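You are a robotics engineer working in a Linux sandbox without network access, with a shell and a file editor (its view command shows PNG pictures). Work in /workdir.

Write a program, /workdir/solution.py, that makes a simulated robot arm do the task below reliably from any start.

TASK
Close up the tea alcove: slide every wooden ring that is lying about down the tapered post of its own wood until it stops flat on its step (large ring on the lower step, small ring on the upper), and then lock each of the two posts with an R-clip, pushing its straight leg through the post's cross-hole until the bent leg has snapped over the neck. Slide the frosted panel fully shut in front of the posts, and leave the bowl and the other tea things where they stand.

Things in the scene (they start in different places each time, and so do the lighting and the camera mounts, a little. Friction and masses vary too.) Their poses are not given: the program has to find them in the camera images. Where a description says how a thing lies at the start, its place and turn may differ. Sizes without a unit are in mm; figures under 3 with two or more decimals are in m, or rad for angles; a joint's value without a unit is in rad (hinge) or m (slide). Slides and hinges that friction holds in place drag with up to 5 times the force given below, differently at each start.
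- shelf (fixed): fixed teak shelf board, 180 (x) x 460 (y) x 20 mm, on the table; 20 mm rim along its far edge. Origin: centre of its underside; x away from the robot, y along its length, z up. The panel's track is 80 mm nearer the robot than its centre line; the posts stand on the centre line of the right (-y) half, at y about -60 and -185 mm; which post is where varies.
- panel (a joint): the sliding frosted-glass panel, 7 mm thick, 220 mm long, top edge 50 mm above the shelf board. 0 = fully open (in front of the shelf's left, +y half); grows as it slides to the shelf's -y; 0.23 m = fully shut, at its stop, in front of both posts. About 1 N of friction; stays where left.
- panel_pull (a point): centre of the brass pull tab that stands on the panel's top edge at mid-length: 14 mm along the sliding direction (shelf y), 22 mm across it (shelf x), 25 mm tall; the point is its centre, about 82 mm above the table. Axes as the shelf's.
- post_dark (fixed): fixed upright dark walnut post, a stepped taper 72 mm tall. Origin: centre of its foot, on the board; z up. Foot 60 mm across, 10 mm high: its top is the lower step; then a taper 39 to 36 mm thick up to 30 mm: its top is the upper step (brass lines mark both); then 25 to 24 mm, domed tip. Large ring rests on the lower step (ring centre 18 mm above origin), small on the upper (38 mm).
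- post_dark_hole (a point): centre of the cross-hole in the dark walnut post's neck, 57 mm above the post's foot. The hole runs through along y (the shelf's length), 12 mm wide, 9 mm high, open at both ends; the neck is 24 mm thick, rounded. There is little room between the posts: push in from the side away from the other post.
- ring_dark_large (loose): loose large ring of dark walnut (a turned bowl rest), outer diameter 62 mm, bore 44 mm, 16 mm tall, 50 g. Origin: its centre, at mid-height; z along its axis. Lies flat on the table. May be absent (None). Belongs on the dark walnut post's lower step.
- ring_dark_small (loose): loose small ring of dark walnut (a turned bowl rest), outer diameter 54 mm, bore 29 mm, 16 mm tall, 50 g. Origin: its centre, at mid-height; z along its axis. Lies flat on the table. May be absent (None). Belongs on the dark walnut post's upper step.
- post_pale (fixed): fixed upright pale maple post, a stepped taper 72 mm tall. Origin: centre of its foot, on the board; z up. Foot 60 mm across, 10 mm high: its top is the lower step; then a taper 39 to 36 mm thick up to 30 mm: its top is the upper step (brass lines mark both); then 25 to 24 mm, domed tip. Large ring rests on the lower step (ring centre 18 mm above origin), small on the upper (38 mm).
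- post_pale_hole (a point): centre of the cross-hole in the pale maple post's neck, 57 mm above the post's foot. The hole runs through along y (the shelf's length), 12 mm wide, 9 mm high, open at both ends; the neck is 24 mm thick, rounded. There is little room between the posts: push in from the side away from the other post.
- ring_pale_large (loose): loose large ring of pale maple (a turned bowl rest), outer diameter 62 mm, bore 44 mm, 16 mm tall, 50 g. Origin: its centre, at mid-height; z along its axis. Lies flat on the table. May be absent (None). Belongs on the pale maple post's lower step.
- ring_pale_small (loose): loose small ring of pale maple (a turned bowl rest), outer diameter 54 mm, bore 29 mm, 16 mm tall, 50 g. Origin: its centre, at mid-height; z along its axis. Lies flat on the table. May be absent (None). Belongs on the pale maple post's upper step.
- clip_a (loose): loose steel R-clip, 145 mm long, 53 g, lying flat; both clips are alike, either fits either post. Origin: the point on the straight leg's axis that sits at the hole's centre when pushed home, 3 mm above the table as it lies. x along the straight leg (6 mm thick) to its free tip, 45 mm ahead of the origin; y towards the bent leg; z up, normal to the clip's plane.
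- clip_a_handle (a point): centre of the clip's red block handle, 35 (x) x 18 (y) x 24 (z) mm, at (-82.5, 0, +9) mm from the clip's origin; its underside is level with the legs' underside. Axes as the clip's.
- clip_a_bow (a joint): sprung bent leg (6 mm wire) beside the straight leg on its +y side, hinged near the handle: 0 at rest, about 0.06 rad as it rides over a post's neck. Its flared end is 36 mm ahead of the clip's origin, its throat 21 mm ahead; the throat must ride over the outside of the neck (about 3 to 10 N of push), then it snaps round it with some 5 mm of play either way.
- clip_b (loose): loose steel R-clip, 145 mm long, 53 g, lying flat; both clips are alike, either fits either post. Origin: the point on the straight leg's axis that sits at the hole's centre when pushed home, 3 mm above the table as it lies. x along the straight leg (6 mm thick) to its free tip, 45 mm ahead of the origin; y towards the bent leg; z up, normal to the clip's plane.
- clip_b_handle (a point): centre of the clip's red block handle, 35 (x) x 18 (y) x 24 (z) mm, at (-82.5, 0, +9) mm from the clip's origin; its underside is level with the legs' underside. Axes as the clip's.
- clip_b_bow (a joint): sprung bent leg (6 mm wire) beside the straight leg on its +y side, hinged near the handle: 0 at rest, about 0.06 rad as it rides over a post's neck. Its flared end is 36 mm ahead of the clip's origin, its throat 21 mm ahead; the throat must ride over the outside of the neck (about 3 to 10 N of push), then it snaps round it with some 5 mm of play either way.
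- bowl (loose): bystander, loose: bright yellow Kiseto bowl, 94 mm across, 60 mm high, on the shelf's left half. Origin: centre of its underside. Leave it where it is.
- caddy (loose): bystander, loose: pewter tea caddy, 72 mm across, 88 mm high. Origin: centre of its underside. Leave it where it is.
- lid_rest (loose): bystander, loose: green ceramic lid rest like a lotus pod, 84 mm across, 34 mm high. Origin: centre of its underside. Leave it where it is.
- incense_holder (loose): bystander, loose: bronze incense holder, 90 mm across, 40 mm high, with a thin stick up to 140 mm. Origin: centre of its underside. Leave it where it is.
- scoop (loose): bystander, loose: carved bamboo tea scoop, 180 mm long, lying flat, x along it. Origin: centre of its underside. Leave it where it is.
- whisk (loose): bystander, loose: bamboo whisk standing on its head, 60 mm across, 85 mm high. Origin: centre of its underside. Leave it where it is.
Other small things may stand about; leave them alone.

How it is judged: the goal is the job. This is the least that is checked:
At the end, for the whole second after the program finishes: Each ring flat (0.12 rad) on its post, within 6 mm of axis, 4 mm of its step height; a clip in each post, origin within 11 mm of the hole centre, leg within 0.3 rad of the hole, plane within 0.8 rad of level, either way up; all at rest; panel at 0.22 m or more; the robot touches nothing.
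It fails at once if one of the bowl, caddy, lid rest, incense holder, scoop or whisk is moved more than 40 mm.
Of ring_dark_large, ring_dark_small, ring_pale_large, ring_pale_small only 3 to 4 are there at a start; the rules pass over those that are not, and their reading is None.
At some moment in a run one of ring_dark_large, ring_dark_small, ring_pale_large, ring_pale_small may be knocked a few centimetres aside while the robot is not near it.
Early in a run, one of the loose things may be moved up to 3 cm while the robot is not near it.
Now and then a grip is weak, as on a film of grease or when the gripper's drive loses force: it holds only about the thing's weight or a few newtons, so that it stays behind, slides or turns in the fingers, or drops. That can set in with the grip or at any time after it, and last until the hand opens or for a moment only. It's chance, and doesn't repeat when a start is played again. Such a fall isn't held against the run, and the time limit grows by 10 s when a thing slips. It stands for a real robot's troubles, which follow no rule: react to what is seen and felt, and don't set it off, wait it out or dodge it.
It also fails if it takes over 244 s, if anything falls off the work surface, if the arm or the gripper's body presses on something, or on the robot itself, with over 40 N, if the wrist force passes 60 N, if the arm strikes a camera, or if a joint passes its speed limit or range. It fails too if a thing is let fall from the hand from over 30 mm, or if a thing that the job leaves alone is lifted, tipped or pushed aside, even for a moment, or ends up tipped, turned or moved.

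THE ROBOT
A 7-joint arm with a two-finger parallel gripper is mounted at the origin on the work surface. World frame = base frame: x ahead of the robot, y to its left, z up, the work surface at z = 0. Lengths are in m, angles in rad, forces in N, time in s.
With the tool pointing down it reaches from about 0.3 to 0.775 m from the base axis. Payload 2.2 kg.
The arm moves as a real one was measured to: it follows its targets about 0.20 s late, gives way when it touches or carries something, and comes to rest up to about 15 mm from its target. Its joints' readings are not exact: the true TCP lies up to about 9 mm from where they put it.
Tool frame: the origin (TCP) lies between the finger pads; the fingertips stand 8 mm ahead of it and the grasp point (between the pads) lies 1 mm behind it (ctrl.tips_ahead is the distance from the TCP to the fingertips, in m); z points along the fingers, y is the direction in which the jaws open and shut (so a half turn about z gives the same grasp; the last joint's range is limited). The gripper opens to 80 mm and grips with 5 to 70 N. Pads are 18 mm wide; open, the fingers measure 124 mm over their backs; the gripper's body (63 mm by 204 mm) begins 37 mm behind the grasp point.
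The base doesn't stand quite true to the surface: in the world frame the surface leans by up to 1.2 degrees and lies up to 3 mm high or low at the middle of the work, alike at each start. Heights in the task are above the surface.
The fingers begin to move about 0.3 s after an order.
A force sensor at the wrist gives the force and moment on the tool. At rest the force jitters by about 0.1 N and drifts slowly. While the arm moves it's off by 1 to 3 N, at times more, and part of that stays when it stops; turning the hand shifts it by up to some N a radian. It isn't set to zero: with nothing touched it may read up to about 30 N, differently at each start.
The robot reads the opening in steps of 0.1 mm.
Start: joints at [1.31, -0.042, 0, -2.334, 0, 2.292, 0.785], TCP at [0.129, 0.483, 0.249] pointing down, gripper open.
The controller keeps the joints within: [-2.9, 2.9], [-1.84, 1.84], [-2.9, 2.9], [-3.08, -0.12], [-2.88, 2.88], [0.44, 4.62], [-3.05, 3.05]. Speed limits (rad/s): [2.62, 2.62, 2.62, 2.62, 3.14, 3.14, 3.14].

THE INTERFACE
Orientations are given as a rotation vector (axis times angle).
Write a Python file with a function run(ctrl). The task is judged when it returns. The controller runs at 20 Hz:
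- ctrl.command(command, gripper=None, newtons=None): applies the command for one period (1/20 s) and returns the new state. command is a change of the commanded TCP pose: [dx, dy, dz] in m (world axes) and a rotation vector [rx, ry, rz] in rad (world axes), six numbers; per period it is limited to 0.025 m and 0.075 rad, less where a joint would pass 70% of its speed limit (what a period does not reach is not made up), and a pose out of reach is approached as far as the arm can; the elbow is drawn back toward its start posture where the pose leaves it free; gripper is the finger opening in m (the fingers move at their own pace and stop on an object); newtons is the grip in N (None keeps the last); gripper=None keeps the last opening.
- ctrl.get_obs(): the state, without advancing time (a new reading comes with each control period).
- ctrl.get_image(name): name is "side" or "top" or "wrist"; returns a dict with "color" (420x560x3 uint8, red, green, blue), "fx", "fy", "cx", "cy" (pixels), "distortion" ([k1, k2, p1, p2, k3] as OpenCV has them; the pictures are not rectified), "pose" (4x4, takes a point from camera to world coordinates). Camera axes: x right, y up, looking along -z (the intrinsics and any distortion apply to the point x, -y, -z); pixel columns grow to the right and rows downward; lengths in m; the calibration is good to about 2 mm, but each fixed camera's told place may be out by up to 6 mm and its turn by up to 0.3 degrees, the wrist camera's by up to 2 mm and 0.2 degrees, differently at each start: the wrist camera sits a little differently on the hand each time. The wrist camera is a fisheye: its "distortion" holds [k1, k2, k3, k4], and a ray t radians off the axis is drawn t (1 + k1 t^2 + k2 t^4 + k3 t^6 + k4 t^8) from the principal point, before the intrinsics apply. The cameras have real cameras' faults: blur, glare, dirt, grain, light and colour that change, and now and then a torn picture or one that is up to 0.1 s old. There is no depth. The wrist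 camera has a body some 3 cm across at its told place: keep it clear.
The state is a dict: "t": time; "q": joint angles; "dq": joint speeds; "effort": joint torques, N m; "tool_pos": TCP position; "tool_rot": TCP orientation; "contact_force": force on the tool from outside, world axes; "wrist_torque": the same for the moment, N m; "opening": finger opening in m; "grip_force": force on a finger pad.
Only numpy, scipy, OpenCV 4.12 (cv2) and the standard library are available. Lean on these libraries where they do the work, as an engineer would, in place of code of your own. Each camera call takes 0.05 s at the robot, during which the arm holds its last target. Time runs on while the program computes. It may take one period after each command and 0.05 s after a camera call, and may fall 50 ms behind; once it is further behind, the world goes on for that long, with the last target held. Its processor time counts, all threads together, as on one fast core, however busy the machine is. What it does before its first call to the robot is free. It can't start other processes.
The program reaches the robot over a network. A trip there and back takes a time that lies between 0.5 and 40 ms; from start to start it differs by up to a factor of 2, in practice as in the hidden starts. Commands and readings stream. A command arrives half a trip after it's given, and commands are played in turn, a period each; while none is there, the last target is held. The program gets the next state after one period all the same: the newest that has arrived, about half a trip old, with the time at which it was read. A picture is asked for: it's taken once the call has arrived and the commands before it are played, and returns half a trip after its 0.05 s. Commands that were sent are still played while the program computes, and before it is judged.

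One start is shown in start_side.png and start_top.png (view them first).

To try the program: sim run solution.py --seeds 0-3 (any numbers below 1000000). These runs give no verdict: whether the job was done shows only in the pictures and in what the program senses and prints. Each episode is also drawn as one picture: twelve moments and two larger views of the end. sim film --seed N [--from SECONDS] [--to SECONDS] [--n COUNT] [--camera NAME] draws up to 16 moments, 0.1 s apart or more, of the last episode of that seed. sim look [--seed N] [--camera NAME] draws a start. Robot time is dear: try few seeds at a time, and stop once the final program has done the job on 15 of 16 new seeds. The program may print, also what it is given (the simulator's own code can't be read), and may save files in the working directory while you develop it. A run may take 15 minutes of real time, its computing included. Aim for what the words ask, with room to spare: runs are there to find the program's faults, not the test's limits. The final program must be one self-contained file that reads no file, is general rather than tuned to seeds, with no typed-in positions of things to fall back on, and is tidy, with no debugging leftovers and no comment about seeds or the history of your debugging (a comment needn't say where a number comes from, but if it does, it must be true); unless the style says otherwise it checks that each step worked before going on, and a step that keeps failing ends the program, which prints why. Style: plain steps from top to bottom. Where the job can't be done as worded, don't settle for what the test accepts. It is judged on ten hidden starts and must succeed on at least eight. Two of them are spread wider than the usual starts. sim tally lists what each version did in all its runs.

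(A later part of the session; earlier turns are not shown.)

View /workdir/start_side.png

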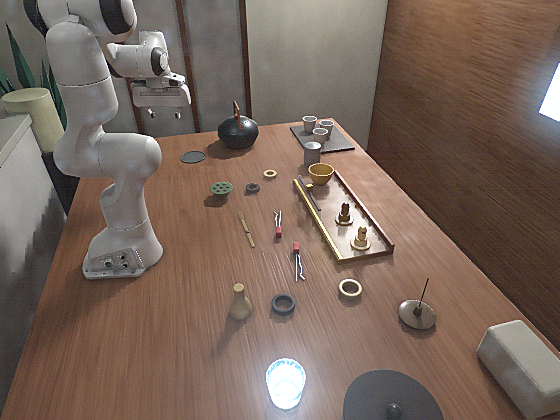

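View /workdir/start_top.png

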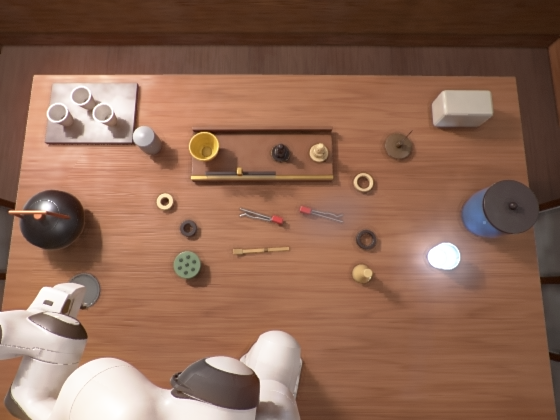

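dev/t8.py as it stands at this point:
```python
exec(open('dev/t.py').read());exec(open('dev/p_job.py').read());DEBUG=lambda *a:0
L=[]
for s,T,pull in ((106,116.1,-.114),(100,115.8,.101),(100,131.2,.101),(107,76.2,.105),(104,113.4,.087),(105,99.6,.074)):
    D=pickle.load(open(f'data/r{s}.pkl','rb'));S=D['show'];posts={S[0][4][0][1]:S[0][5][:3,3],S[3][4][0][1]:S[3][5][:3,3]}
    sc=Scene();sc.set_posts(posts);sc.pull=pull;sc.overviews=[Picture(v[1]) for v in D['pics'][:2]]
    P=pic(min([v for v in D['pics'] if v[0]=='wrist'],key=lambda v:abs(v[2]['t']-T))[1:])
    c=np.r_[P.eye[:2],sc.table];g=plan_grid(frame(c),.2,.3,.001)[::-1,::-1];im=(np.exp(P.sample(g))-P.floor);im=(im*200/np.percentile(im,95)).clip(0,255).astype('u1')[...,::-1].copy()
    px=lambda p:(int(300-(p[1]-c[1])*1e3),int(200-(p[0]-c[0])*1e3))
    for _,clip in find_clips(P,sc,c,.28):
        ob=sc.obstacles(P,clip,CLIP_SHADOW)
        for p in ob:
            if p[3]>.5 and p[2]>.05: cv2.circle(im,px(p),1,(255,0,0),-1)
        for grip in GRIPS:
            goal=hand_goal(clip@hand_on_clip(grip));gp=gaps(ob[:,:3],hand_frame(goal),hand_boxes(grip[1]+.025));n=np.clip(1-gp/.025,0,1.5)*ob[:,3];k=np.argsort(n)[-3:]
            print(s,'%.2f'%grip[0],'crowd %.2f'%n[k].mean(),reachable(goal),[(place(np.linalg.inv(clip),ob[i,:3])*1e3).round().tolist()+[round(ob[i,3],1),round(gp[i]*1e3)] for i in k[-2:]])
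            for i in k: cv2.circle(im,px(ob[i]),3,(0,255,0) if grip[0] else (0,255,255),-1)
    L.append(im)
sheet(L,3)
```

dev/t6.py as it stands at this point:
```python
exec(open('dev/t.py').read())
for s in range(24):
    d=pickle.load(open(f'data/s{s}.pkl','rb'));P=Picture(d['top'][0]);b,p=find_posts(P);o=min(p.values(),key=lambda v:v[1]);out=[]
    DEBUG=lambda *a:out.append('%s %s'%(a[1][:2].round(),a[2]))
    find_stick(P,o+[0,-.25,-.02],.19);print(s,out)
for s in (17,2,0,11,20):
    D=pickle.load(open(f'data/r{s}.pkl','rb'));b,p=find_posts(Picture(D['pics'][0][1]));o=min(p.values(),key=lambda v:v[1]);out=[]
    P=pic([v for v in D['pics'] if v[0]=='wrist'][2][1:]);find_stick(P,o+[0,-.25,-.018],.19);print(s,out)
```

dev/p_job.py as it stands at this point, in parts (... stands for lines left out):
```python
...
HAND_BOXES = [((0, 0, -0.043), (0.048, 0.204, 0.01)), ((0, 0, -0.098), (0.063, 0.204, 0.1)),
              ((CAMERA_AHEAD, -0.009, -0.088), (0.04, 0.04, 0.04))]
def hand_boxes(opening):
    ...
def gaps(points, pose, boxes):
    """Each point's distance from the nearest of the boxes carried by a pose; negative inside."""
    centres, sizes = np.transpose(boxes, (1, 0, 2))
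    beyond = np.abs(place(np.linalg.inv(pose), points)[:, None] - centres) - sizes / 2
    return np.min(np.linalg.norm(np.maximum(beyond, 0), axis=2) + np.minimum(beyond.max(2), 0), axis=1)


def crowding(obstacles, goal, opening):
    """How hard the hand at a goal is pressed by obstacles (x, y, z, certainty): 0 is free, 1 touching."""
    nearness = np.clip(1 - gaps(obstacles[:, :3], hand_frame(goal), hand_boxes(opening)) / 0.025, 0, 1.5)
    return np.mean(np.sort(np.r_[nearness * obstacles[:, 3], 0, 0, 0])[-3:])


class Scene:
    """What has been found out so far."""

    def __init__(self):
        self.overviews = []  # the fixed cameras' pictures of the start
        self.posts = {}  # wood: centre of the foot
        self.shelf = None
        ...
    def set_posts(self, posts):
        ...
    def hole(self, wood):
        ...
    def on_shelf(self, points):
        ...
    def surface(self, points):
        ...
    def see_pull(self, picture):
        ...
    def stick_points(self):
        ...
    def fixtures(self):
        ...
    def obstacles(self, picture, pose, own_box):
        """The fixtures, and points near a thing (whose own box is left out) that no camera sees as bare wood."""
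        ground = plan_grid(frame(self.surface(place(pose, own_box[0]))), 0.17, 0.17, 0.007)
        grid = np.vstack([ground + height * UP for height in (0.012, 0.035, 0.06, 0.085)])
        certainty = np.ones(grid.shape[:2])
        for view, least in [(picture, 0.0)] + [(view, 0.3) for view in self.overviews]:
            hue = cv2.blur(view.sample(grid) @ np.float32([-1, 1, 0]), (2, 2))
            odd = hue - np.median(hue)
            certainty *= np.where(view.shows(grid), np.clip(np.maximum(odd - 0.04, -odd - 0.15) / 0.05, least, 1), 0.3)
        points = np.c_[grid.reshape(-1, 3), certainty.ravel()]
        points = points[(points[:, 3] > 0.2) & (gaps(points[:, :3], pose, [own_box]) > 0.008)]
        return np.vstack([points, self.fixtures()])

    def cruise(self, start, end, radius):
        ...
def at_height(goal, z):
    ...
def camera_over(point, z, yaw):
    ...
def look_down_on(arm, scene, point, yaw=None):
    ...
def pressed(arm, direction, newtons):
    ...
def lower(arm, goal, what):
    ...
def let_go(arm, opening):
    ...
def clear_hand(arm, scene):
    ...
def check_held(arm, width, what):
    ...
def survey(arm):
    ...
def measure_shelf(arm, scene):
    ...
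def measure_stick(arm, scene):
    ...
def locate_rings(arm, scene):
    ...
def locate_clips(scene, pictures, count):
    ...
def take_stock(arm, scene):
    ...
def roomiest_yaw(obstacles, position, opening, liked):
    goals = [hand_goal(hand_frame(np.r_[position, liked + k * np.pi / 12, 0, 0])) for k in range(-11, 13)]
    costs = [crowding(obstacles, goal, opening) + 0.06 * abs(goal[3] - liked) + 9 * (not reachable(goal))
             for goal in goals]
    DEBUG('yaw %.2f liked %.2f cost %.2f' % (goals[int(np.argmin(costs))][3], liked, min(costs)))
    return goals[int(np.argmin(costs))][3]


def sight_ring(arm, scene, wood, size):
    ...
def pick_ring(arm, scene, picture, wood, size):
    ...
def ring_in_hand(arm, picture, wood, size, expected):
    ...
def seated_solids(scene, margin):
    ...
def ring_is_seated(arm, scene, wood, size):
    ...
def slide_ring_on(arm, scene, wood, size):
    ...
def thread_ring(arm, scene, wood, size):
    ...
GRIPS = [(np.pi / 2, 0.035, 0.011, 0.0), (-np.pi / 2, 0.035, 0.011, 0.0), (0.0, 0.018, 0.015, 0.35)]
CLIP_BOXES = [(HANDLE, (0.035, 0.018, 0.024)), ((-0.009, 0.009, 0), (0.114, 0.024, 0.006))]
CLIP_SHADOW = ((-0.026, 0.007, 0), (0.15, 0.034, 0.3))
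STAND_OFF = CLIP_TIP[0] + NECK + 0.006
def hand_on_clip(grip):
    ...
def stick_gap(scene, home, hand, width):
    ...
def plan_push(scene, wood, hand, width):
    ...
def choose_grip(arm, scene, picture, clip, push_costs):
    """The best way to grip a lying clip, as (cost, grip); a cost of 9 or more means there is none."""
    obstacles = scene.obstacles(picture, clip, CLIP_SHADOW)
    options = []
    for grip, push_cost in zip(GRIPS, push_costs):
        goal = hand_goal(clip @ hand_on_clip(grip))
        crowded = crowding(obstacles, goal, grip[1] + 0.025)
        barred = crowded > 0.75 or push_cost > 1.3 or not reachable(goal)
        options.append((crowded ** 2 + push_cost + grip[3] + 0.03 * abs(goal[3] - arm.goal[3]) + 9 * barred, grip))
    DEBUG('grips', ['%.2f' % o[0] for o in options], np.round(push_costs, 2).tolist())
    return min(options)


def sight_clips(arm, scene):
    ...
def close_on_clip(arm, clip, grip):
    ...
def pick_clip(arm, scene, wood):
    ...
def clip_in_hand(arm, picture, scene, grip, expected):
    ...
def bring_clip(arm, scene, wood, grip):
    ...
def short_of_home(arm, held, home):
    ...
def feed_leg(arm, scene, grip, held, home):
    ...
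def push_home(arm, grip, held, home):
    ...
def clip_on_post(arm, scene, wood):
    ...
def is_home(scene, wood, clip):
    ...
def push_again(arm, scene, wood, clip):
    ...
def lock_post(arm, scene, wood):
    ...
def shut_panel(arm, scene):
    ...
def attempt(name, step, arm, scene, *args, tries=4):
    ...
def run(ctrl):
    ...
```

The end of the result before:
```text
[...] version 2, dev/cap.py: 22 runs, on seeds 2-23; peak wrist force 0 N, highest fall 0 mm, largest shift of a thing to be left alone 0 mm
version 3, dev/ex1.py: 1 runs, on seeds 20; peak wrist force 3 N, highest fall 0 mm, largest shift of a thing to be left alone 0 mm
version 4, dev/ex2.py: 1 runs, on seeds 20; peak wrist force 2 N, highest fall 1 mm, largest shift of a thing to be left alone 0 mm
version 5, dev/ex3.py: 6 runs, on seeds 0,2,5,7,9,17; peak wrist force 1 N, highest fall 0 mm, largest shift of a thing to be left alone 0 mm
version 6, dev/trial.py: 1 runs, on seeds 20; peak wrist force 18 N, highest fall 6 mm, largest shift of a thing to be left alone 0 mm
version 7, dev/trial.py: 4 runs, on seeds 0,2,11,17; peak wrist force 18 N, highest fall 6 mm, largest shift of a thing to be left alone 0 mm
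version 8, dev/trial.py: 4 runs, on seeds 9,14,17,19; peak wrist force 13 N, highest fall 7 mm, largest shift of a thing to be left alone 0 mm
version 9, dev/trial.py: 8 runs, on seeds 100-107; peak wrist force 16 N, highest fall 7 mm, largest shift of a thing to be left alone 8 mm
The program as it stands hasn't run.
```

```bash
cd /workdir; grep -E "^seed|shift|alone|fall" all.log | tail -30; sim tally --help 2>&1 | head
```

```text
seed 0: ran (147.57 s, 0.99 s of it while the program computed)
seed 11: ran (161.65 s, 1.07 s of it while the program computed)
seed 0 drawn, picture: /workdir/pics/film_37_0.png
seed 2 drawn, picture: /workdir/pics/film_37_2.png
seed 11 drawn, picture: /workdir/pics/film_37_11.png
seed 17 drawn, picture: /workdir/pics/film_37_17.png
seed 17: ran (156.05 s, 1.36 s of it while the program computed)
seed 19: ran (132.83 s, 1.0 s of it while the program computed)
seed 14: ran (146.0 s, 1.12 s of it while the program computed)
seed 9: ran (163.86 s, 0.85 s of it while the program computed)
seed 9 drawn, picture: /workdir/pics/film_41_9.png
seed 14 drawn, picture: /workdir/pics/film_41_14.png
seed 17 drawn, picture: /workdir/pics/film_41_17.png
seed 19 drawn, picture: /workdir/pics/film_41_19.png
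seed 100: ran (194.9 s, 1.15 s of it while the program computed)
seed 101: ran (139.08 s, 1.03 s of it while the program computed)
seed 102: ran (141.66 s, 0.84 s of it while the program computed)
seed 103: ran (183.55 s, 1.41 s of it while the program computed)
seed 104: ran (172.42 s, 0.98 s of it while the program computed)
seed 105: ran (135.4 s, 1.47 s of it while the program computed)
seed 106: ran (123.77 s, 1.02 s of it while the program computed)
seed 107: ran (138.95 s, 0.95 s of it while the program computed)
seed 100 drawn, picture: /workdir/pics/film_49_100.png
seed 101 drawn, picture: /workdir/pics/film_49_101.png
seed 102 drawn, picture: /workdir/pics/film_49_102.png
seed 103 drawn, picture: /workdir/pics/film_49_103.png
seed 104 drawn, picture: /workdir/pics/film_49_104.png
seed 105 drawn, picture: /workdir/pics/film_49_105.png
seed 106 drawn, picture: /workdir/pics/film_49_106.png
seed 107 drawn, picture: /workdir/pics/film_49_107.png
usage: sim tally [-h] [program]

positional arguments:
  program

options:
  -h, --help  show this help message and exit
```

```bash
cd /workdir; cat > dev/diff.py <<'E'
import sys;exec(open('dev/t.py').read())
L=[]
for s in sys.argv[1:]:
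    D=pickle.load(open(f'data/r{s}.pkl','rb'));T=[v[1]['color'] for v in D['pics'] if v[0]=='top']
    a,b=[cv2.GaussianBlur(np.log(x.astype('f4')+12),(0,0),.8) for x in (T[0],T[-1])]
    d=a-b;d-=cv2.blur(d,(61,61));g=np.clip(128+d*260,0,255).astype('u1')
    cv2.putText(g,s,(5,25),0,.8,(0,0,0),2);L.append(g)
sheet(L,3 if len(L)>4 else 2)
E
python3 dev/diff.py 100 101 102 103 104 105 106 107
```

View /workdir/m.png

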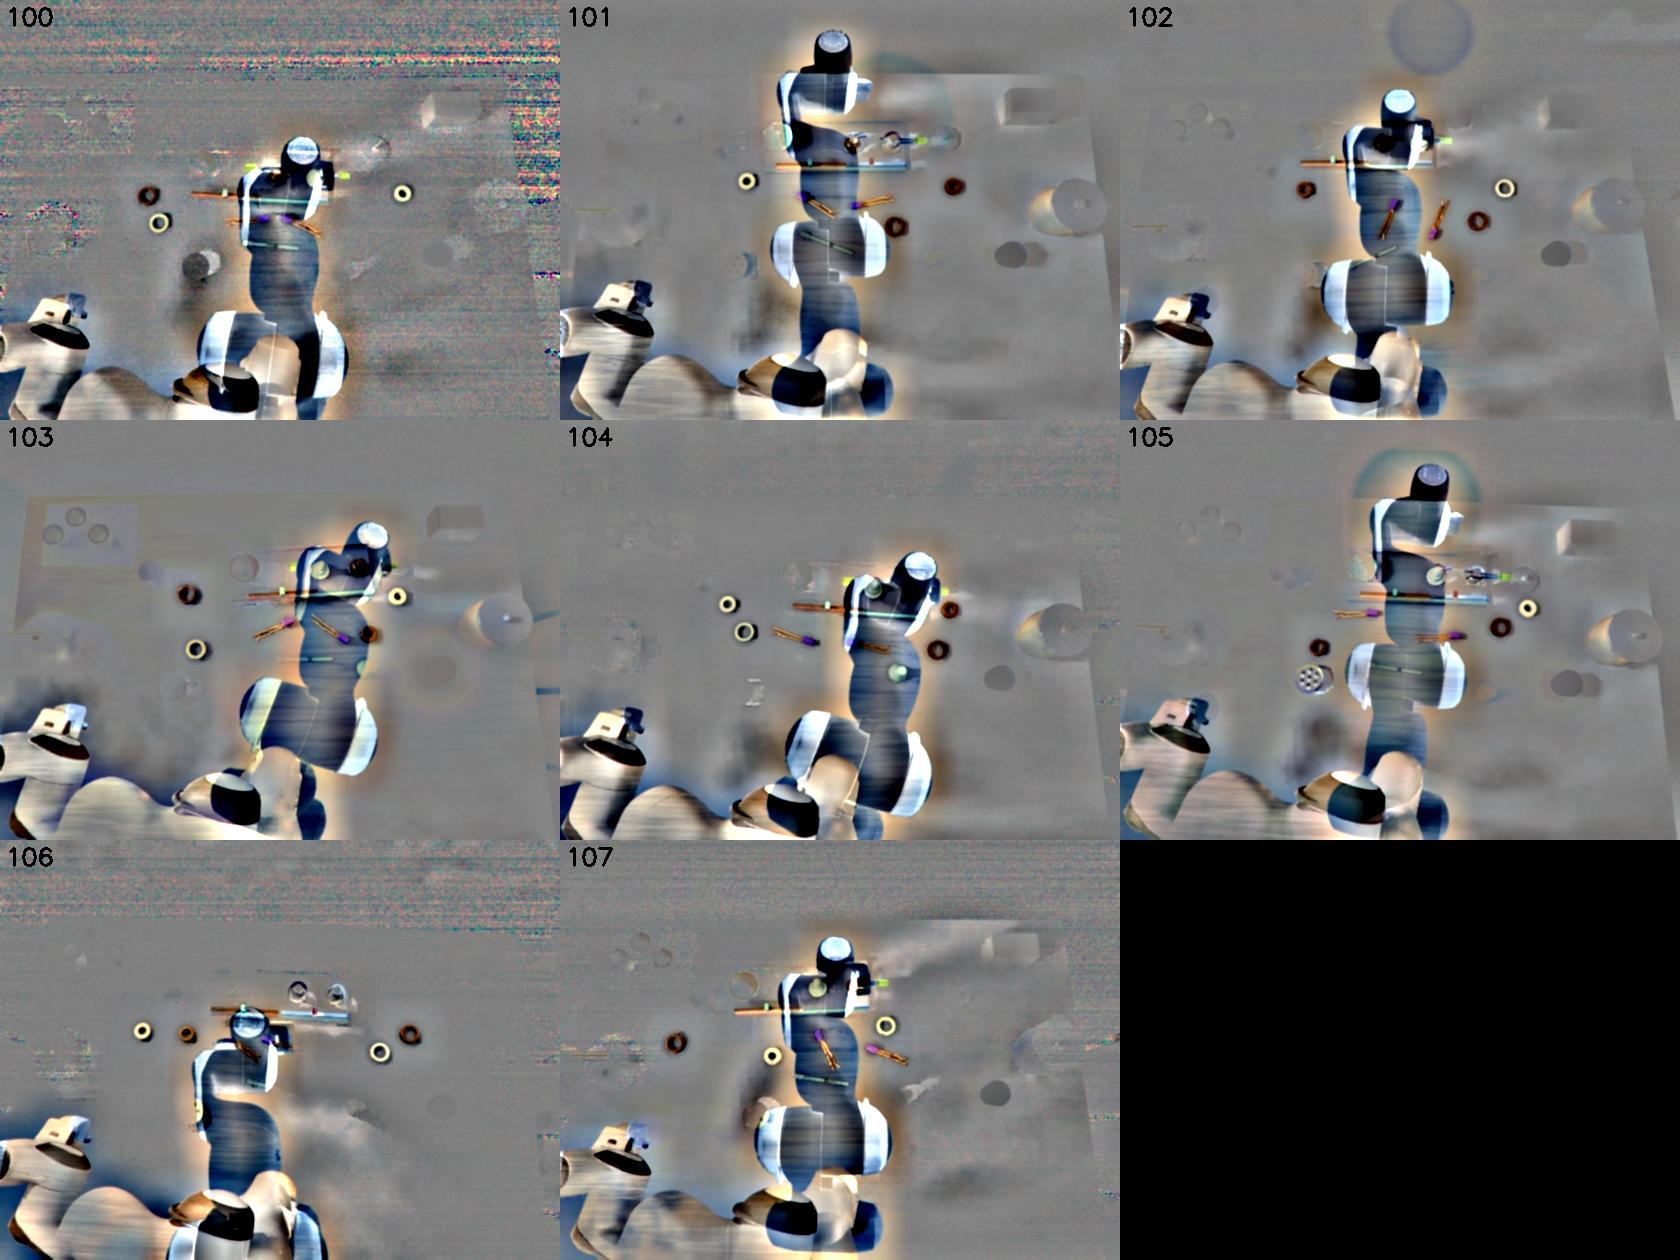

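```bash
cd /workdir; awk '/^seed 105:/{f=1} /^seed 106:/{f=0} f' log.txt | cut -c1-170| head -90; cat > dev/t9.py <<'E'
exec(open('dev/t.py').read())
D=pickle.load(open('data/r105.pkl','rb'));L=[]
import sys
c=np.array([float(sys.argv[1]),float(sys.argv[2]),.034])
for v in D['pics']:
    P=pic(v[1:])
    if v[0]=='side' or not P.shows(c[None])[0] or (v[0]=='wrist' and np.linalg.norm(P.eye[:2]-c[:2])>.3): continue
    g=plan_grid(frame(c),.15,.15,.001)[::-1,::-1];im=(np.exp(P.sample(g))-P.floor);im=(im*200/np.percentile(im,95)).clip(0,255).astype('u1')[...,::-1].copy()
    cv2.putText(im,'%s %.1f'%(v[0],v[2]['t']),(5,20),0,.6,(255,255,255),2);cv2.drawMarker(im,(150,150),(0,0,255));L.append(im)
sheet(L[:24],6)
E
python3 dev/t9.py .42 .22
```

View /workdir/m.png

```text
seed 105: ran (135.4 s, 1.47 s of it while the program computed)
  peaks (forces smoothed over 0.04 s; joint_speed as a share of its limit): {'wrist_N': 13.53, 'joint_speed': 0.48}
  printed:
       [5.7] post dark [ 660. -240.   20.] [ 660.2 -257.2   22.1] 0.74
       [5.7] post pale [ 660. -115.   20.] [ 661.  -130.4   22. ] 0.80
       [5.7] pull [-81.4  74.   82.5] 0.35 0.68
       [5.7] stick? [ 668.2 -432.3    2.9] 0.73 -0.03 0.93
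       [5.7] stick? [ 480.4 -344.3    2.2] 0.51 -0.08 0.20
       [5.7] stick? [ 803.7 -596.1    2.8] 0.37 -0.14 0.17
       [5.7] stick? [ 667.6 -409.3    2.1] 0.79 0.11 1.00
       [5.7] stick? [ 492.2 -673.2    2. ] 0.49 0.13 0.25
       [5.7] stick? [ 508.9 -317.3    2. ] 0.41 -0.08 0.35
      5.7 s  measure the shelf: done
       [12.3] ring? ('pale', 'small') [ 566.7 -438.5   16. ] 0.95 red 0.36
       [12.3] ring? ('dark', 'large') [ 499.2 -346.    16. ] 0.92 red -0.71
       [12.3] ring? ('dark', 'small') [418.2 242.7  16. ] 0.94 red -0.57
       [12.3] ring? ('dark', 'small') [416.  247.6  16. ] 0.94 red -0.72
       [12.3] ring? ('pale', 'small') [ 565. -415.   16.] 0.95 red 0.28
       [12.3] ring? ('dark', 'small') [415.  257.5  16. ] 0.83 red -0.51
       [12.3] ring? ('dark', 'large') [ 500. -325.   16.] 0.77 red -0.60
       [12.3] rings {('dark', 'large'): array([ 499., -346.,   10.]), ('dark', 'small'): array([416., 248.,  10.]), ('pale', 'small'): array([ 567., -439.,   10.])}
       [12.3] clip? [ 465.7 -202.    16. ] [ 466.4 -197.2   13.7] 0.35 0.19 1.61 0.97
       [12.3] clip? [ 470.2 -197.3   16. ] [ 468.7 -193.9   12.6] 0.43 0.20 1.60 0.90
       [12.3] clip? [536.2  69.7  16. ] [536.4  77.6  14. ] 0.32 0.20 1.55 0.91
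       [12.3] clip? [539.   79.1  16. ] [538.7  77.3  14.2] 0.39 0.20 1.54 0.98
     12.3 s  find the rings and clips: done
       [15.4] ring? ('pale', 'small') [ 566.7 -438.5   16. ] 0.96 red 0.33
       [15.4] ring? ('dark', 'large') [ 499.2 -346.    16. ] 0.93 red -0.67
       [15.4] yaw -0.34 liked -0.61 cost 0.13
       [17.3] ring fit [ 499.2 -346.    10. ] [ 499.5 -343.     7.8] 0.78
       [20.2] touch True [-0.4  0.5  1.3]
       [23.2] ring in hand [-1.7  0.2  8.8] tilt 0.02 sup 0.80
       [23.2] yaw -0.53 liked -0.01 cost 0.03
       [25.0] ring in hand [-1.7  0.4  8.8] tilt 0.02 sup 0.87
       [25.0] post again [0.3 1.6 0.2] 1.00
       [29.0] slide 2.0 [-0.3 -0.1 -2. ] [-0.6  0.1  0.1]
       [31.8] seated? [-0.  -0.4 -1.2] sup 1.00 like 0.78 sum 1.78
     31.8 s  thread the large dark ring: done
       [34.6] ring? ('dark', 'small') [373.5 267.6  16. ] 0.74 red -0.70
       [34.6] yaw 0.28 liked 0.54 cost 0.53
       [36.2] ring fit [373.5 267.6  10. ] [371.  269.4  12.5] 0.74
       [39.3] touch True [-0.6  0.6  1.7]
       [42.5] ring in hand [-2.   0.6  8.9] tilt 0.01 sup 0.82
       [42.5] yaw -0.53 liked -0.01 cost 0.03
       [45.5] ring in hand [-2.3  0.3  9.2] tilt 0.00 sup 0.81
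       [45.5] post again [0.3 1.9 0.1] 1.00
       [49.3] slide 1.1 [ 0.8 -0.6 -1.1] [-3.9  1.7  3. ]
       [52.0] seated? [ 0.6 -0.7 -1.1] sup 1.00 like 0.81 sum 1.81
     52.0 s  thread the small dark ring: done
       [53.6] ring? ('pale', 'small') [ 566.7 -438.5   16. ] 0.97 red 0.31
       [53.6] yaw -2.49 liked -0.66 cost 0.11
       [56.8] ring fit [ 566.7 -438.5   10. ] [ 565.9 -435.6    8.2] 0.81
       [60.1] touch True [-0.7  0.6  1.4]
       [62.9] ring in hand [-1.4  0.7  8.9] tilt 0.01 sup 0.88
       [62.9] yaw -0.01 liked -0.01 cost 0.00
       [66.6] ring in hand [-2.1  0.1  9.6] tilt 0.01 sup 0.66
       [66.6] post again [0.5 1.9 0.2] 1.00
       [70.4] slide 2.4 [ 0.5 -0.3 -2.4] [-3.2  0.9  4.5]
       [73.2] seated? [1.8 0.8 0.9] sup 0.37 like 0.93 sum 1.30
     73.2 s  thread the small pale ring: done
       [75.8] stick? [ 666.3 -429.8    2.4] 0.82 0.01 0.87
       [75.8] stick? [ 694.  -488.8    2. ] 0.20 0.01 0.08
       [75.8] stick? [ 637.4 -466.9    2.1] 0.19 0.02 0.11
     75.8 s  measure the incense stick: done
       [78.2] clip? [ 468.3 -196.7   16. ] [ 468.5 -193.9   12. ] 0.41 0.20 1.60 0.94
       [78.2] clip? [537.3  73.3  16. ] [536.3  78.5  15.2] 0.32 0.20 1.55 0.93
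       [78.2] grips ['0.36', '0.27', '0.75'] [0.26, 0.26, 0.35]
       [78.2] grips ['10.04', '9.95', '11.28'] [0.26, 0.26, 0.35]
       [80.3] clip fit [ 465.4 -191.8   10.2] 0.84
       [85.2] clip in hand [-3.3  0.1  9.4] [   0.1 -130.6   14.3] 0.89
       [85.2] plan 0.32 [-0.2, 0.02, -0.18]
       [87.6] clip in hand [-3.7  0.1 10.1] [   0.2 -130.6   13.8] 0.88
       [89.9] post at hole [ 0.1 -0.7 -0.4] 0.72
       [92.2] feed 0 0 45.6 [ 0.2  0.2 -0.3]
       [94.8] pushed -0.1 [0.1 2.3 1.2]
       [97.0] clip on post [-4.8  4.3 -1.4] [-0.41, -0.16, -0.08] leg 0.18 0.85
     97.0 s  lock the dark post: done
       [99.6] clip? [535.9  73.7  16. ] [536.4  78.1  16.1] 0.39 0.20 1.55 0.92
       [99.6] grips ['9.75', '9.67', '10.90'] [0.0, 0.0, 0.0]
       [101.4] pull [-80.9  74.6  82.5] 0.32 0.77
       [107.7] panel force [ 2.2  2.7 -3.7]
       [109.2] panel True [ -79.8 -112.5   86.3] [-1.4 11.  -0.2]
       [111.9] pull [ -80.8 -113.6   82.4] 0.29 0.92
       [114.2] clip? [536.4  73.4  16. ] [536.5  78.   16.2] 0.39 0.20 1.55 0.94
       [114.2] grips ['0.12', '0.05', '10.79'] [0.0, 0.0, 0.0]
       [116.0] clip fit [534.   79.9  14.7] 0.85
       [120.9] clip in hand [-3.3  0.2  7.6] [   0.3 -130.4   14.3] 0.85
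       [120.9] plan 0.00 [0.0, 0.0, 0.0]
       [124.7] clip in hand [-3.7  0.3  8.1] [   1.4 -130.3   14. ] 0.80
       [126.0] post at hole [ 1.3 -0.6  1. ] 0.75
```

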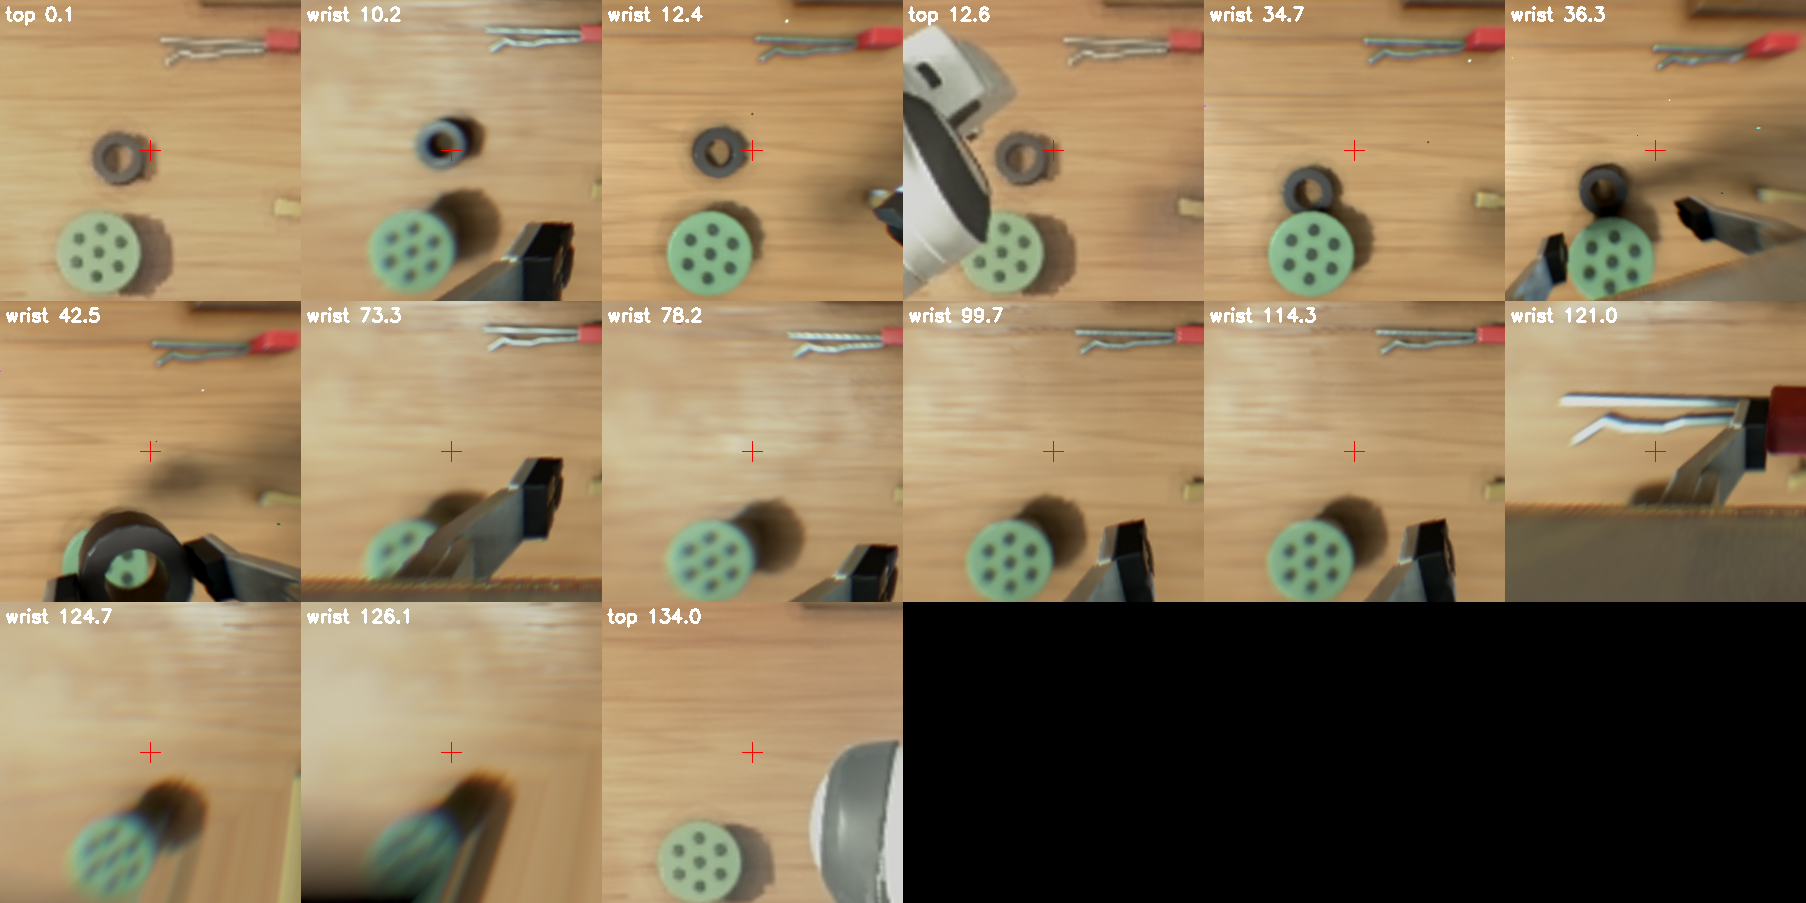

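```bash
cd /workdir; cat > /tmp/e.py <<'E'
exec(open('dev/ed.py').read())
J.between('def crowding(','class Scene','''def crowding(obstacles, pose, boxes):
    """How hard boxes at a pose are pressed by obstacles (x, y, z, certainty): 0 is free, 1 touching."""
    nearness = np.clip(1 - gaps(obstacles[:, :3], pose, boxes) / 0.025, 0, 1.5)
    return np.mean(np.sort(nearness * obstacles[:, 3])[-3:])


''')
J.between('        ground = plan_grid(frame(self.surface','        points = np.c_[grid.reshape','''        ground = self.surface(plan_grid(frame(place(pose, own_box[0])), 0.17, 0.17, 0.007))
        grid = np.array([ground + height * UP for height in (0.012, 0.035, 0.06, 0.085)])
        certainty = np.ones(grid.shape[:3])
        for level, layer in enumerate(grid):
            for view, least in [(picture, 0.0)] + [(view, 0.3) for view in self.overviews]:
                hue = cv2.blur(view.sample(layer) @ np.float32([-1, 1, 0]), (2, 2))
                odd = hue - np.median(hue)
                evidence = np.clip(np.maximum(odd - 0.04, -odd - 0.15) / 0.05, least, 1)
                certainty[level] *= np.where(view.shows(layer), evidence, 0.3)
            if level:  # nothing floats
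                certainty[level] = np.minimum(certainty[level], cv2.dilate(certainty[level - 1], np.ones((3, 3))))
''')
J.sub('''    costs = [crowding(obstacles, goal, opening) + 0.06 * abs(goal[3] - liked) + 9 * (not reachable(goal))
             for goal in goals]''','''    costs = [crowding(obstacles, hand_frame(goal), hand_boxes(opening)) + 0.06 * abs(goal[3] - liked)
             + 9 * (not reachable(goal)) for goal in goals]''')
J.sub("crowding(obstacles, goal, grip[1] + 0.025)","crowding(obstacles, hand_frame(goal), hand_boxes(grip[1] + 0.025))")
E
python3 /tmp/e.py; python3 dev/t8.py
```

View /workdir/m.png

```text
106 1.57 crowd 0.28 True [[-66.0, 85.0, 69.0, np.float64(1.0), 18], [-70.0, 84.0, 69.0, np.float64(1.0), 17]]
106 -1.57 crowd 0.17 True [[-134.0, -39.0, 59.0, np.float64(0.3), 10], [-149.0, -37.0, 59.0, np.float64(0.3), 9]]
106 0.00 crowd 1.27 True [[-62.0, 86.0, 69.0, np.float64(1.0), -7], [-59.0, 87.0, 69.0, np.float64(1.0), -7]]
106 1.57 crowd 1.05 True [[-165.0, 30.0, 78.0, np.float64(1.0), -1], [-170.0, 26.0, 78.0, np.float64(0.9), -6]]
106 -1.57 crowd 1.05 True [[-165.0, 30.0, 78.0, np.float64(1.0), -1], [-170.0, 26.0, 78.0, np.float64(0.9), -6]]
106 0.00 crowd 1.08 False [[-112.0, 53.0, 83.0, np.float64(1.0), -2], [-106.0, 57.0, 83.0, np.float64(1.0), -8]]
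100 1.57 crowd 0.62 True [[-147.0, -0.0, 8.0, np.float64(1.0), 13], [-154.0, 14.0, 56.0, np.float64(0.9), 0]]
100 -1.57 crowd 0.62 True [[-147.0, -0.0, 8.0, np.float64(1.0), 13], [-154.0, 14.0, 56.0, np.float64(0.9), 0]]
100 0.00 crowd 1.16 True [[-71.0, -58.0, 66.0, np.float64(1.0), -4], [-74.0, -57.0, 66.0, np.float64(1.0), -4]]
100 1.57 crowd 0.81 True [[-190.0, 9.0, 69.0, np.float64(1.0), 5], [-187.0, 11.0, 69.0, np.float64(1.0), 2]]
100 -1.57 crowd 0.81 True [[-190.0, 9.0, 69.0, np.float64(1.0), 5], [-187.0, 11.0, 69.0, np.float64(1.0), 2]]
100 0.00 crowd 0.72 True [[-90.0, 50.0, 19.0, np.float64(1.0), 6], [-97.0, 47.0, 19.0, np.float64(1.0), 5]]
100 1.57 crowd 0.67 True [[-147.0, 1.0, 9.0, np.float64(1.0), 13], [-154.0, 15.0, 57.0, np.float64(1.0), -1]]
100 -1.57 crowd 0.67 True [[-147.0, 1.0, 9.0, np.float64(1.0), 13], [-154.0, 15.0, 57.0, np.float64(1.0), -1]]
100 0.00 crowd 1.19 True [[-70.0, -56.0, 67.0, np.float64(1.0), -5], [-73.0, -56.0, 67.0, np.float64(1.0), -5]]
100 1.57 crowd 0.80 True [[-190.0, 9.0, 69.0, np.float64(1.0), 6], [-187.0, 11.0, 69.0, np.float64(1.0), 2]]
100 -1.57 crowd 0.80 True [[-190.0, 9.0, 69.0, np.float64(1.0), 6], [-187.0, 11.0, 69.0, np.float64(1.0), 2]]
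100 0.00 crowd 0.73 True [[-90.0, 50.0, 19.0, np.float64(1.0), 6], [-97.0, 46.0, 19.0, np.float64(1.0), 5]]
107 1.57 crowd 0.00 True [[-336.0, 124.0, 93.0, np.float64(1.0), 178], [-338.0, 124.0, 93.0, np.float64(1.0), 179]]
107 -1.57 crowd 0.00 True [[-336.0, 124.0, 93.0, np.float64(1.0), 178], [-338.0, 124.0, 93.0, np.float64(1.0), 179]]
107 0.00 crowd 0.00 True [[-336.0, 124.0, 93.0, np.float64(1.0), 224], [-338.0, 124.0, 93.0, np.float64(1.0), 225]]
107 1.57 crowd 1.14 True [[-172.0, -20.0, 78.0, np.float64(0.8), -12], [-157.0, -19.0, 83.0, np.float64(0.8), -13]]
107 -1.57 crowd 1.14 True [[-172.0, -20.0, 78.0, np.float64(0.8), -12], [-157.0, -19.0, 83.0, np.float64(0.8), -13]]
107 0.00 crowd 0.00 True [[-242.0, 69.0, 90.0, np.float64(1.0), 128], [-243.0, 68.0, 90.0, np.float64(1.0), 129]]
104 1.57 crowd 0.07 True [[-4.0, -75.0, 27.0, np.float64(1.0), 58], [14.0, 33.0, 82.0, np.float64(0.2), 1]]
104 -1.57 crowd 0.45 True [[-105.0, -100.0, 92.0, np.float64(1.0), 14], [-104.0, -100.0, 92.0, np.float64(1.0), 13]]
104 0.00 crowd 1.21 True [[-68.0, -95.0, 67.0, np.float64(1.0), -5], [-72.0, -97.0, 67.0, np.float64(1.0), -5]]
104 1.57 crowd 0.30 True [[-106.0, 91.0, 68.0, np.float64(1.0), 18], [-110.0, 90.0, 68.0, np.float64(1.0), 18]]
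104 -1.57 crowd 0.00 True [[-63.0, 198.0, 91.0, np.float64(1.0), 166], [-65.0, 198.0, 91.0, np.float64(1.0), 166]]
104 0.00 crowd 1.26 True [[-103.0, 91.0, 68.0, np.float64(1.0), -6], [-106.0, 91.0, 68.0, np.float64(1.0), -6]]
105 1.57 crowd 0.82 True [[-150.0, -36.0, 90.0, np.float64(1.0), 5], [-150.0, -36.0, 90.0, np.float64(1.0), 5]]
105 -1.57 crowd 0.82 True [[-150.0, -36.0, 90.0, np.float64(1.0), 5], [-150.0, -36.0, 90.0, np.float64(1.0), 5]]
105 0.00 crowd 1.23 True [[-79.0, -36.0, 15.0, np.float64(1.0), -7], [-86.0, -36.0, 15.0, np.float64(1.0), -7]]
```

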